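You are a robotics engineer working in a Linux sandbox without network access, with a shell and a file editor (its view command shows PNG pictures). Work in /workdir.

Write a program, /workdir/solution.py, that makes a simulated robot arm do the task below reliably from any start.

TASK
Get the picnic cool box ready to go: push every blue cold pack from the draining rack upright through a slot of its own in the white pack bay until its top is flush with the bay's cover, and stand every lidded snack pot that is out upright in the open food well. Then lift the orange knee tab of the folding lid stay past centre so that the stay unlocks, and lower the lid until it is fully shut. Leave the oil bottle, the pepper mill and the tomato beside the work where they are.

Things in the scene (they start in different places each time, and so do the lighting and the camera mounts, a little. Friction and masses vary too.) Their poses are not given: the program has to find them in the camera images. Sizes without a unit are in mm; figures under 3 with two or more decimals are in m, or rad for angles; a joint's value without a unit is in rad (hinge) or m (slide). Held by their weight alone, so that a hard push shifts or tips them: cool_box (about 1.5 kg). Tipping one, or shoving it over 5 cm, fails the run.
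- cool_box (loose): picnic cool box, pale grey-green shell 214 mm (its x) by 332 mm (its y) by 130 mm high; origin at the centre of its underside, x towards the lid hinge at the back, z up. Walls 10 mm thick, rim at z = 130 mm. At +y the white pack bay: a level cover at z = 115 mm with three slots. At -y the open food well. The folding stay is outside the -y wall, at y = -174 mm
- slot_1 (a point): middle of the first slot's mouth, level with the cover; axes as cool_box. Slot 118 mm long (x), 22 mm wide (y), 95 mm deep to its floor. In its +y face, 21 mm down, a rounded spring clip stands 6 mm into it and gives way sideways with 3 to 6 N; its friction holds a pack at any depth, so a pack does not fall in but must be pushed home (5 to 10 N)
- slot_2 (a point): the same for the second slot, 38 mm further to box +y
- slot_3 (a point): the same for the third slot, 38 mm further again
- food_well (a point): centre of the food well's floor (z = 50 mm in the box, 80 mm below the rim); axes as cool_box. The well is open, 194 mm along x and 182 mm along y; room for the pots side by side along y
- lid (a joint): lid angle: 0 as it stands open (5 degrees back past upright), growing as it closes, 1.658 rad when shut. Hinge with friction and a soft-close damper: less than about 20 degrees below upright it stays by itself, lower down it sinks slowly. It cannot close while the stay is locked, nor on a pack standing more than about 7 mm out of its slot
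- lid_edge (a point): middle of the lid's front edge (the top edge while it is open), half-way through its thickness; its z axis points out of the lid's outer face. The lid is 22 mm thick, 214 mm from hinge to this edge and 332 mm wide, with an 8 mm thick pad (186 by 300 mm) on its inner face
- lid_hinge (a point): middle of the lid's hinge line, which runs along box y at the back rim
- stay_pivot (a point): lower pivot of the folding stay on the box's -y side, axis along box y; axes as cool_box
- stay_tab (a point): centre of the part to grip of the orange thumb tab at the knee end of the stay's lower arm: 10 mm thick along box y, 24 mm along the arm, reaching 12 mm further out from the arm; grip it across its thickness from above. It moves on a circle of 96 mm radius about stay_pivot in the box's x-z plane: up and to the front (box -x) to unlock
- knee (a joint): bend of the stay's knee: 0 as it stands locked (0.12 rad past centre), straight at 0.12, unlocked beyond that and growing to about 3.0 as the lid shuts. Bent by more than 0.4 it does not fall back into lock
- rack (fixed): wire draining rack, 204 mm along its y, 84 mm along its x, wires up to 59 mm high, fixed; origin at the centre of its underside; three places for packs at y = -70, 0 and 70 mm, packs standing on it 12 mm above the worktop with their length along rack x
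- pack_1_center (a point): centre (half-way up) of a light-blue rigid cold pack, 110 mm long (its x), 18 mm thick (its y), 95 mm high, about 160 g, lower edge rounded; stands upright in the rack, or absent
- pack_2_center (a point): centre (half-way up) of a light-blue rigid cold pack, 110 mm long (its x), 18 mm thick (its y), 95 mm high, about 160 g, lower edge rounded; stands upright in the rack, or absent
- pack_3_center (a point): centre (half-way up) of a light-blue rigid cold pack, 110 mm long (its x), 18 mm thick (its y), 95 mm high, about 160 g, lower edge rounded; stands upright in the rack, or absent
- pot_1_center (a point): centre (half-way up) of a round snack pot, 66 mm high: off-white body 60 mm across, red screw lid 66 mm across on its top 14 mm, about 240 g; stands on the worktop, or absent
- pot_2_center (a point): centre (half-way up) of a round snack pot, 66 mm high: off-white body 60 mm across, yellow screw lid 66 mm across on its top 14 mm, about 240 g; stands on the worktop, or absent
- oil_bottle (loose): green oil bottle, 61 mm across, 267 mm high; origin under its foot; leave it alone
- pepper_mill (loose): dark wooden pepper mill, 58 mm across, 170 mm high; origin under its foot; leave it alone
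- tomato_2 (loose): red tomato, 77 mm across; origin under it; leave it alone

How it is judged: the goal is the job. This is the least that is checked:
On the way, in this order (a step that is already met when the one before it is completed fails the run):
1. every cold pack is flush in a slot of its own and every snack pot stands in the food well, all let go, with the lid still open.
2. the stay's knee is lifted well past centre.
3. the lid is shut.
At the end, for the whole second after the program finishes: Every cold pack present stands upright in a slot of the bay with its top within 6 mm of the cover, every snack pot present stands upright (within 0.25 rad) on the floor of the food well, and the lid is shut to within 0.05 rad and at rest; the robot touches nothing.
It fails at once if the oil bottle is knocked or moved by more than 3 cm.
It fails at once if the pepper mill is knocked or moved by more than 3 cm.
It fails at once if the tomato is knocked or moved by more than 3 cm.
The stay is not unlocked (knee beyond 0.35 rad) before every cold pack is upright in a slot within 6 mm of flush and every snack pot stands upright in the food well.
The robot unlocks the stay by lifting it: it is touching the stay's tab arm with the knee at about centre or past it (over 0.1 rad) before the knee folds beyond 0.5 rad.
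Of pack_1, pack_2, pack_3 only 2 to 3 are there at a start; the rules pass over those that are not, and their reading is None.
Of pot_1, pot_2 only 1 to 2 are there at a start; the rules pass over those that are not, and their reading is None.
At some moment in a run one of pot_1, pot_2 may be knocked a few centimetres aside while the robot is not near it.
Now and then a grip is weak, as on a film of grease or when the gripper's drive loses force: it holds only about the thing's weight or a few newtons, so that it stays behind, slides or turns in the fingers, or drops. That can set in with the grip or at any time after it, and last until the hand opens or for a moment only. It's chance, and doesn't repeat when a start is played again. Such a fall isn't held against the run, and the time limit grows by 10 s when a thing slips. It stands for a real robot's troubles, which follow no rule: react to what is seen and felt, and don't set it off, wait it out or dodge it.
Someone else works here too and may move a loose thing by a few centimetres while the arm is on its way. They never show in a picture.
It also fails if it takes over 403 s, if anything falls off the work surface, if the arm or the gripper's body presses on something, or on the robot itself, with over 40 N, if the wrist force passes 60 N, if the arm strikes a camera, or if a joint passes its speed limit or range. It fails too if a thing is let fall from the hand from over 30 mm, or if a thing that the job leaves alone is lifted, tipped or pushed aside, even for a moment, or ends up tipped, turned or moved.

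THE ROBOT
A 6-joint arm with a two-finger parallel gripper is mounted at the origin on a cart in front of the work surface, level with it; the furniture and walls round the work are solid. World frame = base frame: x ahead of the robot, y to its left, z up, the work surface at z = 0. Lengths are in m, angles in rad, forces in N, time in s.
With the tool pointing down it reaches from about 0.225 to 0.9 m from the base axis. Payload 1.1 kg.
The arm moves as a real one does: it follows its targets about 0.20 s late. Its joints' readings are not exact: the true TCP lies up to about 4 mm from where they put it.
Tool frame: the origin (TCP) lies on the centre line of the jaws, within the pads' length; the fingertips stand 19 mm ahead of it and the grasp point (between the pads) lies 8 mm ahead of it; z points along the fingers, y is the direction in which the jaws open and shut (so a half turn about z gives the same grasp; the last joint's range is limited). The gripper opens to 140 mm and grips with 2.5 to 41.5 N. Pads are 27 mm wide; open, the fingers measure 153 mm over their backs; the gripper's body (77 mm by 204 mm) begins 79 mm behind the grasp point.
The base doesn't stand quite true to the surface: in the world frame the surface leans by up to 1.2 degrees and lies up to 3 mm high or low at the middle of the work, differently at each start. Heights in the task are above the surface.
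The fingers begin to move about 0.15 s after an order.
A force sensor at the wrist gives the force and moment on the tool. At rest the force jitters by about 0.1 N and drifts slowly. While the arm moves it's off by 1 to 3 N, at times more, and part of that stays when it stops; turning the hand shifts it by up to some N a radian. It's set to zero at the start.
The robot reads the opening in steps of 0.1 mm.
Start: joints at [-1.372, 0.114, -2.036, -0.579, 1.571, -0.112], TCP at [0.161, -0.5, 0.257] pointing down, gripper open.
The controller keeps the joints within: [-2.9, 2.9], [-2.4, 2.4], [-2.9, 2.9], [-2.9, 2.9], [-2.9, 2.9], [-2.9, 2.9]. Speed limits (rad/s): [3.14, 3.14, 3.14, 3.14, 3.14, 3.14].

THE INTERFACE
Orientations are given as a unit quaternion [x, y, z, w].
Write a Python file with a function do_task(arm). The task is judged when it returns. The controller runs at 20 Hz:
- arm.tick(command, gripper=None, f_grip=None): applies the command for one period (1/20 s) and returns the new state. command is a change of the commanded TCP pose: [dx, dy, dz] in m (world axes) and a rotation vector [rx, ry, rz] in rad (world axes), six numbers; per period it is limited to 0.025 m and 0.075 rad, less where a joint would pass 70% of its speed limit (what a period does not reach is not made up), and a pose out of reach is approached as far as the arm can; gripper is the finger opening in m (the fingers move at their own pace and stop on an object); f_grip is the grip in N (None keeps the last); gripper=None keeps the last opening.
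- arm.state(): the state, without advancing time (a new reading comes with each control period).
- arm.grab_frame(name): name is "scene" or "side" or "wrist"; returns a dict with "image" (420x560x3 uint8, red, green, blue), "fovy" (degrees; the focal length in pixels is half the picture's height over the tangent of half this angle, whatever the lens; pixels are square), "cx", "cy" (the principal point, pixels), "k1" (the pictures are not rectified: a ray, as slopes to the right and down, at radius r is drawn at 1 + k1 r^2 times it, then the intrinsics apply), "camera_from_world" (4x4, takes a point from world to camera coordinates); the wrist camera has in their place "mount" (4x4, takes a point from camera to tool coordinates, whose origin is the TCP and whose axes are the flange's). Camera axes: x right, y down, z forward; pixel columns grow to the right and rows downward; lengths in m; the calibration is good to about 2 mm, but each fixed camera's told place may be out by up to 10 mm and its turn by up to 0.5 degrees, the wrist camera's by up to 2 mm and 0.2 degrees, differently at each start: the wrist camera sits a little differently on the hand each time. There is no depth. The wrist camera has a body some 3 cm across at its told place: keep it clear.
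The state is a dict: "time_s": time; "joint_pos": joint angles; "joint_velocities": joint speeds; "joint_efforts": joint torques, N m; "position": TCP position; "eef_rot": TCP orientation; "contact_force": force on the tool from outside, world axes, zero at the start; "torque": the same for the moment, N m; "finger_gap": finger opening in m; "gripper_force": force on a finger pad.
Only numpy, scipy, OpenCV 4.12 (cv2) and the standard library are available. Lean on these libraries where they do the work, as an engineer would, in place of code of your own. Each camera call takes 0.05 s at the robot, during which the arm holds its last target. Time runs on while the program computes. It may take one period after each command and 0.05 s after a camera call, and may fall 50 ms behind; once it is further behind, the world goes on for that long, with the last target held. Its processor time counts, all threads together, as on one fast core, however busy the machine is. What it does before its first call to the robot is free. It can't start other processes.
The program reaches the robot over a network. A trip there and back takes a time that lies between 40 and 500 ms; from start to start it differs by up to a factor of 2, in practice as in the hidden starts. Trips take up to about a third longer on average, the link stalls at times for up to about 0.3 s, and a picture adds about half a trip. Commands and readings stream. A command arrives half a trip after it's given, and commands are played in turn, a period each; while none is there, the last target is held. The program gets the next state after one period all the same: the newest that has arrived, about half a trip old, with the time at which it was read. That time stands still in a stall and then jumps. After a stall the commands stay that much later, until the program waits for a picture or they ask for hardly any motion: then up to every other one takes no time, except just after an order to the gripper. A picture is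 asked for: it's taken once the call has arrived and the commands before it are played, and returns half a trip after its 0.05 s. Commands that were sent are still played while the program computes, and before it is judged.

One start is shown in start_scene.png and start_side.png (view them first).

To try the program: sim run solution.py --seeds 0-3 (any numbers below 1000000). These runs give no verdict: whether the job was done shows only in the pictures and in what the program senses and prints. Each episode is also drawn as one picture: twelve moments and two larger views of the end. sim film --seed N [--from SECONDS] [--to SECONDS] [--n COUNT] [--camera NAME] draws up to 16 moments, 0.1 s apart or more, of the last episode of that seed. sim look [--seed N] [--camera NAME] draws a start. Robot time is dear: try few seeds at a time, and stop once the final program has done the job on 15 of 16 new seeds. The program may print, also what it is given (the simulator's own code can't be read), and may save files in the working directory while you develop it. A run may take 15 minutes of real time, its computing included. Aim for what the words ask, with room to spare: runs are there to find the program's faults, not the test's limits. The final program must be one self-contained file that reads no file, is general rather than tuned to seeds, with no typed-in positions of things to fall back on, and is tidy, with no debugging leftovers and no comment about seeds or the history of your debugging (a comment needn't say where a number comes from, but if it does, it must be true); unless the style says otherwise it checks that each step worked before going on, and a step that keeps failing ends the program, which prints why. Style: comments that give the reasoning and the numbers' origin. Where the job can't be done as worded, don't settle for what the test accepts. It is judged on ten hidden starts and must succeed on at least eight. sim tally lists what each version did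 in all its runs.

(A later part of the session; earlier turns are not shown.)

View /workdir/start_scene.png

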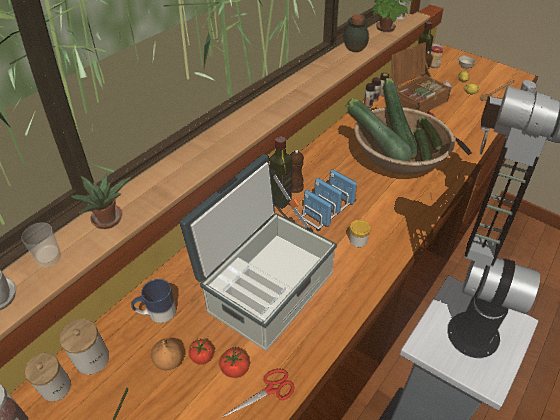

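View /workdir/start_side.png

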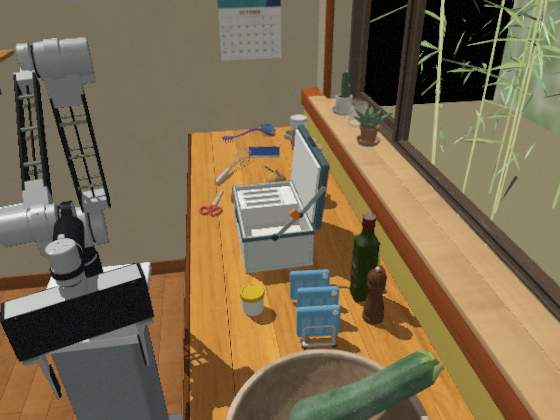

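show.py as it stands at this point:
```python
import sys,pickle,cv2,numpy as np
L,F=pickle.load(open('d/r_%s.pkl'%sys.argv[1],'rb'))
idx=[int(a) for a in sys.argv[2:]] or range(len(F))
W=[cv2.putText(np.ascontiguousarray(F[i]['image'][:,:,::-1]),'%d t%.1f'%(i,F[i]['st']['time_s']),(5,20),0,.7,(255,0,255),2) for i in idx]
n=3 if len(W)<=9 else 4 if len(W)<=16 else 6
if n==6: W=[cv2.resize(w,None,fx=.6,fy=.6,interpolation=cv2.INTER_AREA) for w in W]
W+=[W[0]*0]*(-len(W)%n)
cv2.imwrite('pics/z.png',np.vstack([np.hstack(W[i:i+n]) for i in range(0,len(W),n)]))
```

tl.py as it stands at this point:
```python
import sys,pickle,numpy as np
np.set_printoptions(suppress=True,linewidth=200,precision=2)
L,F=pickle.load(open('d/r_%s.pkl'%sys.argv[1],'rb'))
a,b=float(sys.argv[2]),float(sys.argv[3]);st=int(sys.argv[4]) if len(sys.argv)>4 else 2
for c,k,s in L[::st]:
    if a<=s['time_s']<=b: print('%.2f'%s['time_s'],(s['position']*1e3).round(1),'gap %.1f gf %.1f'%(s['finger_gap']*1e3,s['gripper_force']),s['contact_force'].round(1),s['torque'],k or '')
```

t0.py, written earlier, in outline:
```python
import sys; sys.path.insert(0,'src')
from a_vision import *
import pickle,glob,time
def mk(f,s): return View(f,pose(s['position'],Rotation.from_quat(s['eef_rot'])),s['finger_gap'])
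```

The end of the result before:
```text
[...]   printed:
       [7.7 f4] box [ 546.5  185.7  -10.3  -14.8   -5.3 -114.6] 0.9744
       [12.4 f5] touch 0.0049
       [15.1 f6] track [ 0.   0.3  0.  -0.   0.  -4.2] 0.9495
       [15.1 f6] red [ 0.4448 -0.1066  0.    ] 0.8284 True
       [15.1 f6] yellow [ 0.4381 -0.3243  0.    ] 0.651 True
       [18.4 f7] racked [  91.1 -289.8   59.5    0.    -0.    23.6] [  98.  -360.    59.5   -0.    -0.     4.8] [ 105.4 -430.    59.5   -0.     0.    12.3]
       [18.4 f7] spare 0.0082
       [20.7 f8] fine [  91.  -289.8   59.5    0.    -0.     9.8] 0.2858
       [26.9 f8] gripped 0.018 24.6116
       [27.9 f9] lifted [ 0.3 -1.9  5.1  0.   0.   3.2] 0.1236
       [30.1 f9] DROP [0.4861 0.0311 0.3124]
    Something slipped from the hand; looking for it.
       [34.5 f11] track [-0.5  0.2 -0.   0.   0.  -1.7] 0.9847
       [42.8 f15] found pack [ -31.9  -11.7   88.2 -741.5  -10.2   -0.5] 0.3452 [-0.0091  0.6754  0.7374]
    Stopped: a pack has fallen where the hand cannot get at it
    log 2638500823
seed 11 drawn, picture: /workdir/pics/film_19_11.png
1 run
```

```bash
cd /workdir; python3 show.py 2638500823 10 11 12 13 14 15; python3 tl.py 2638496478 185 193 6; python3 tl.py 2638500823 20.7 27 6; python3 - <<'E'
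from t0 import *
L,F=pickle.load(open('d/r_2638496478.pkl','rb'))
V=[mk(F[i],F[i]['st']) for i in (11,16,21)]
up=lambda im:cv2.resize(np.ascontiguousarray(im[130:240,200:330]),None,fx=4,fy=4,interpolation=0)
cv2.imwrite('pics/z2.png',np.vstack([np.hstack([up(v.image[:,:,::-1]) for v in V]),np.hstack([up(ov(v)) for v in V])]))
print(V[0].image[160:190:4,245:290:8])
E
```

View /workdir/pics/z.png

View /workdir/pics/z2.png

```text
185.28 [606.1   6.7 211.3] gap 10.1 gf 4.0 [-0.4  1.5  0.3] [0.38 0.13 0.03] 
185.58 [606.1   6.7 211.3] gap 10.1 gf 4.0 [-0.4  1.4  0.4] [0.39 0.13 0.04] 
185.88 [606.1   6.7 211.3] gap 10.1 gf 4.0 [-0.5  1.5  0.3] [0.38 0.12 0.04] 
186.19 [606.1   6.7 211.3] gap 10.1 gf 4.0 [-0.7  1.5  0.3] [0.39 0.12 0.03] 
186.46 [606.1   6.7 211.3] gap 10.1 gf 4.0 [-0.5  1.6  0.2] [0.37 0.11 0.03] 
186.78 [605.9   6.7 211.4] gap 10.1 gf 4.0 [-0.1  1.8  0.6] [0.36 0.03 0.05] 
187.08 [602.7   6.5 213.2] gap 10.1 gf 4.0 [ 0.5  3.1 -0.2] [ 0.5  -0.11  0.06] 
187.38 [599.4   6.3 214.9] gap 10.1 gf 4.0 [-0.3  4.7 -0.4] [ 0.86 -0.05  0.18] 
187.69 [596.    6.1 216.4] gap 10.1 gf 4.0 [ 0.2  5.4 -1.1] [1.05 0.02 0.26] 
187.97 [592.8   5.9 217.8] gap 10.1 gf 4.0 [ 0.2  5.5 -1.5] [1.02 0.08 0.3 ] 
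188.26 [589.6   5.7 219. ] gap 10.1 gf 4.0 [ 0.   5.2 -2.4] [0.99 0.1  0.33] 
188.58 [585.8   5.5 220.3] gap 10.1 gf 4.0 [ 0.4  5.3 -2.2] [0.97 0.19 0.34] 
188.88 [582.    5.3 221.5] gap 10.1 gf 4.0 [-0.3  5.3 -3.5] [0.94 0.38 0.39] 
189.19 [578.3   5.1 222.4] gap 10.1 gf 4.0 [ 0.5  5.5 -3.9] [0.91 0.45 0.43] 
189.48 [574.9   5.  223.2] gap 10.1 gf 4.0 [ 0.1  5.4 -3.2] [0.9  0.52 0.46] 
189.79 [571.2   4.8 223.9] gap 10.1 gf 4.0 [ 0.4  5.1 -4. ] [0.87 0.59 0.5 ] 
190.09 [567.6   4.6 224.4] gap 10.1 gf 4.0 [-0.2  4.5 -5.3] [0.84 0.67 0.52] 
190.35 [564.6   4.4 224.8] gap 10.1 gf 4.0 [ 1.1  5.5 -5. ] [0.83 0.72 0.53] 
190.69 [560.8   3.5 225.1] gap 10.1 gf 4.0 [-0.4  3.8 -7.5] [0.63 1.39 0.47] 
190.99 [558.1   3.2 226.6] gap 10.1 gf 4.0 [-0.6  4.1 -8.2] [0.61 1.43 0.49] 
191.27 [555.    3.1 227.1] gap 10.1 gf 4.0 [-0.2  4.  -8.3] [0.57 1.49 0.5 ] 
191.57 [553.4   3.  227.1] gap 10.1 gf 4.0 [ 0.3  4.  -8.2] [0.54 1.55 0.47] 
191.88 [553.4   3.  227.4] gap 10.1 gf 4.0 [-0.1  4.  -8.3] [0.51 1.55 0.45] 
192.18 [554.6   1.8 230.2] gap 26.8 gf 0.0 [-1.   0.3 -0. ] [-0.    0.46 -0.01] 
192.48 [554.3   2.  229. ] gap 40.0 gf 0.0 [-0.5  0.3 -0.8] [-0.02  0.48 -0.01] 
192.78 [553.1   2.3 227.7] gap 40.0 gf 0.0 [-0.7  0.3 -0.6] [-0.01  0.48 -0.  ] 
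20.96 [ 570.2 -106.7  166.4] gap 43.9 gf 0.0 [-0.6  0.4  0.5] [0.03 0.14 0.01] 
21.26 [ 570.1 -106.9  166.2] gap 43.9 gf 0.0 [-0.  -0.   0.6] [0.04 0.13 0.  ] 
21.55 [ 570.1 -106.9  166.1] gap 43.9 gf 0.0 [-0.3  0.1  0.4] [0.04 0.15 0.  ] 
21.83 [ 583.3 -110.1  161.8] gap 43.9 gf 0.0 [-1.2 -1.   0.8] [0.03 0.12 0.  ] 
22.16 [ 599.9 -111.8  140.7] gap 43.9 gf 0.0 [ 0.1 -0.5  0.2] [ 0.04  0.13 -0.  ] 
22.45 [ 601.7 -112.   140. ] gap 43.9 gf 0.0 [ 0.5 -0.1  0.3] [0.03 0.14 0.  ] 
22.73 [ 601.7 -112.   139.6] gap 43.9 gf 0.0 [0.2 0.  0.1] [0.03 0.13 0.  ] 
23.05 [ 601.7 -112.   139.5] gap 43.9 gf 0.0 [ 0.1 -0.1  0.3] [0.04 0.14 0.  ] 
23.36 [ 601.9 -112.   139.3] gap 43.9 gf 0.0 [0.5 0.1 0.5] [ 0.03  0.14 -0.  ] 
23.66 [ 602.3 -112.1  132.5] gap 43.9 gf 0.0 [-0.4  0.6  0.7] [0.04 0.14 0.  ] 
23.94 [ 601.8 -112.   123.8] gap 43.9 gf 0.0 [-0.1  0.4  0.2] [0.04 0.14 0.01] 
24.26 [ 601.8 -112.   114.3] gap 43.9 gf 0.0 [-0.4 -0.2 -0.2] [ 0.04  0.13 -0.01] 
24.55 [ 601.7 -112.   105.6] gap 43.9 gf 0.0 [-0.3  0.2  0.2] [0.03 0.14 0.01] 
24.86 [ 601.8 -112.    96.5] gap 43.9 gf 0.0 [-0.5 -0.4 -0. ] [0.04 0.14 0.  ] 
25.12 [ 601.6 -111.9   90.2] gap 43.9 gf 0.0 [ 0.2 -0.5  0. ] [ 0.04  0.14 -0.01] 
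25.46 [ 601.8 -112.    89.7] gap 43.9 gf 0.0 [ 0.  -0.4  0.1] [ 0.03  0.13 -0.  ] 
25.75 [ 601.8 -112.    89.5] gap 43.9 gf 0.0 [ 0.3 -0.6  0.2] [0.04 0.14 0.01] 
26.06 [ 601.8 -112.    89.5] gap 43.9 gf 0.0 [-0.  -0.7  0.5] [ 0.05  0.13 -0.01] 
26.32 [ 601.8 -112.    89.5] gap 43.9 gf 0.0 [ 0.1 -0.5  0.5] [0.03 0.12 0.01] 
26.63 [ 601.7 -111.7   89.4] gap 18.0 gf 24.6 [ 0.3 -0.   0.5] [ 0.15  0.12 -0.01] 
26.96 [ 601.7 -111.7   89.4] gap 18.0 gf 24.6 [ 0.1 -0.3  0.4] [0.14 0.12 0.02] 
[[[224 163  81]
  [ 79  53  43]
  [ 76  53  43]
  [232 170  85]
  [233 175  87]
  [230 170  88]]

 [[239 176  88]
  [ 74  49  39]
  [185 132  70]
  [228 165  78]
  [235 175  88]
  [223 166  96]]

 [[237 174  88]
  [121 115 109]
  [141 112  71]
  [229 167  84]
  [235 174  87]
  [215 165 104]]

 [[235 173  87]
  [122 111 107]
  [200 189 196]
  [156 196 215]
  [233 171  86]
  [171 142 111]]

 [[105 124 140]
  [123 112 110]
  [108 118 127]
  [140 132 125]
  [232 171  86]
  [136 131 126]]

 [[100 108 123]
  [107 108 111]
  [118 115 113]
  [ 92 103 116]
  [202 146  79]
  [138 132 126]]

 [[103 115 126]
  [ 97 106 118]
  [ 99 109 119]
  [ 98 116 128]
  [179 156 132]
  [111 107 105]]

 [[102 115 128]
  [ 95 107 120]
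  [ 92 108 121]
  [ 99 117 129]
  [134 132 121]
  [157 157 146]]]
```

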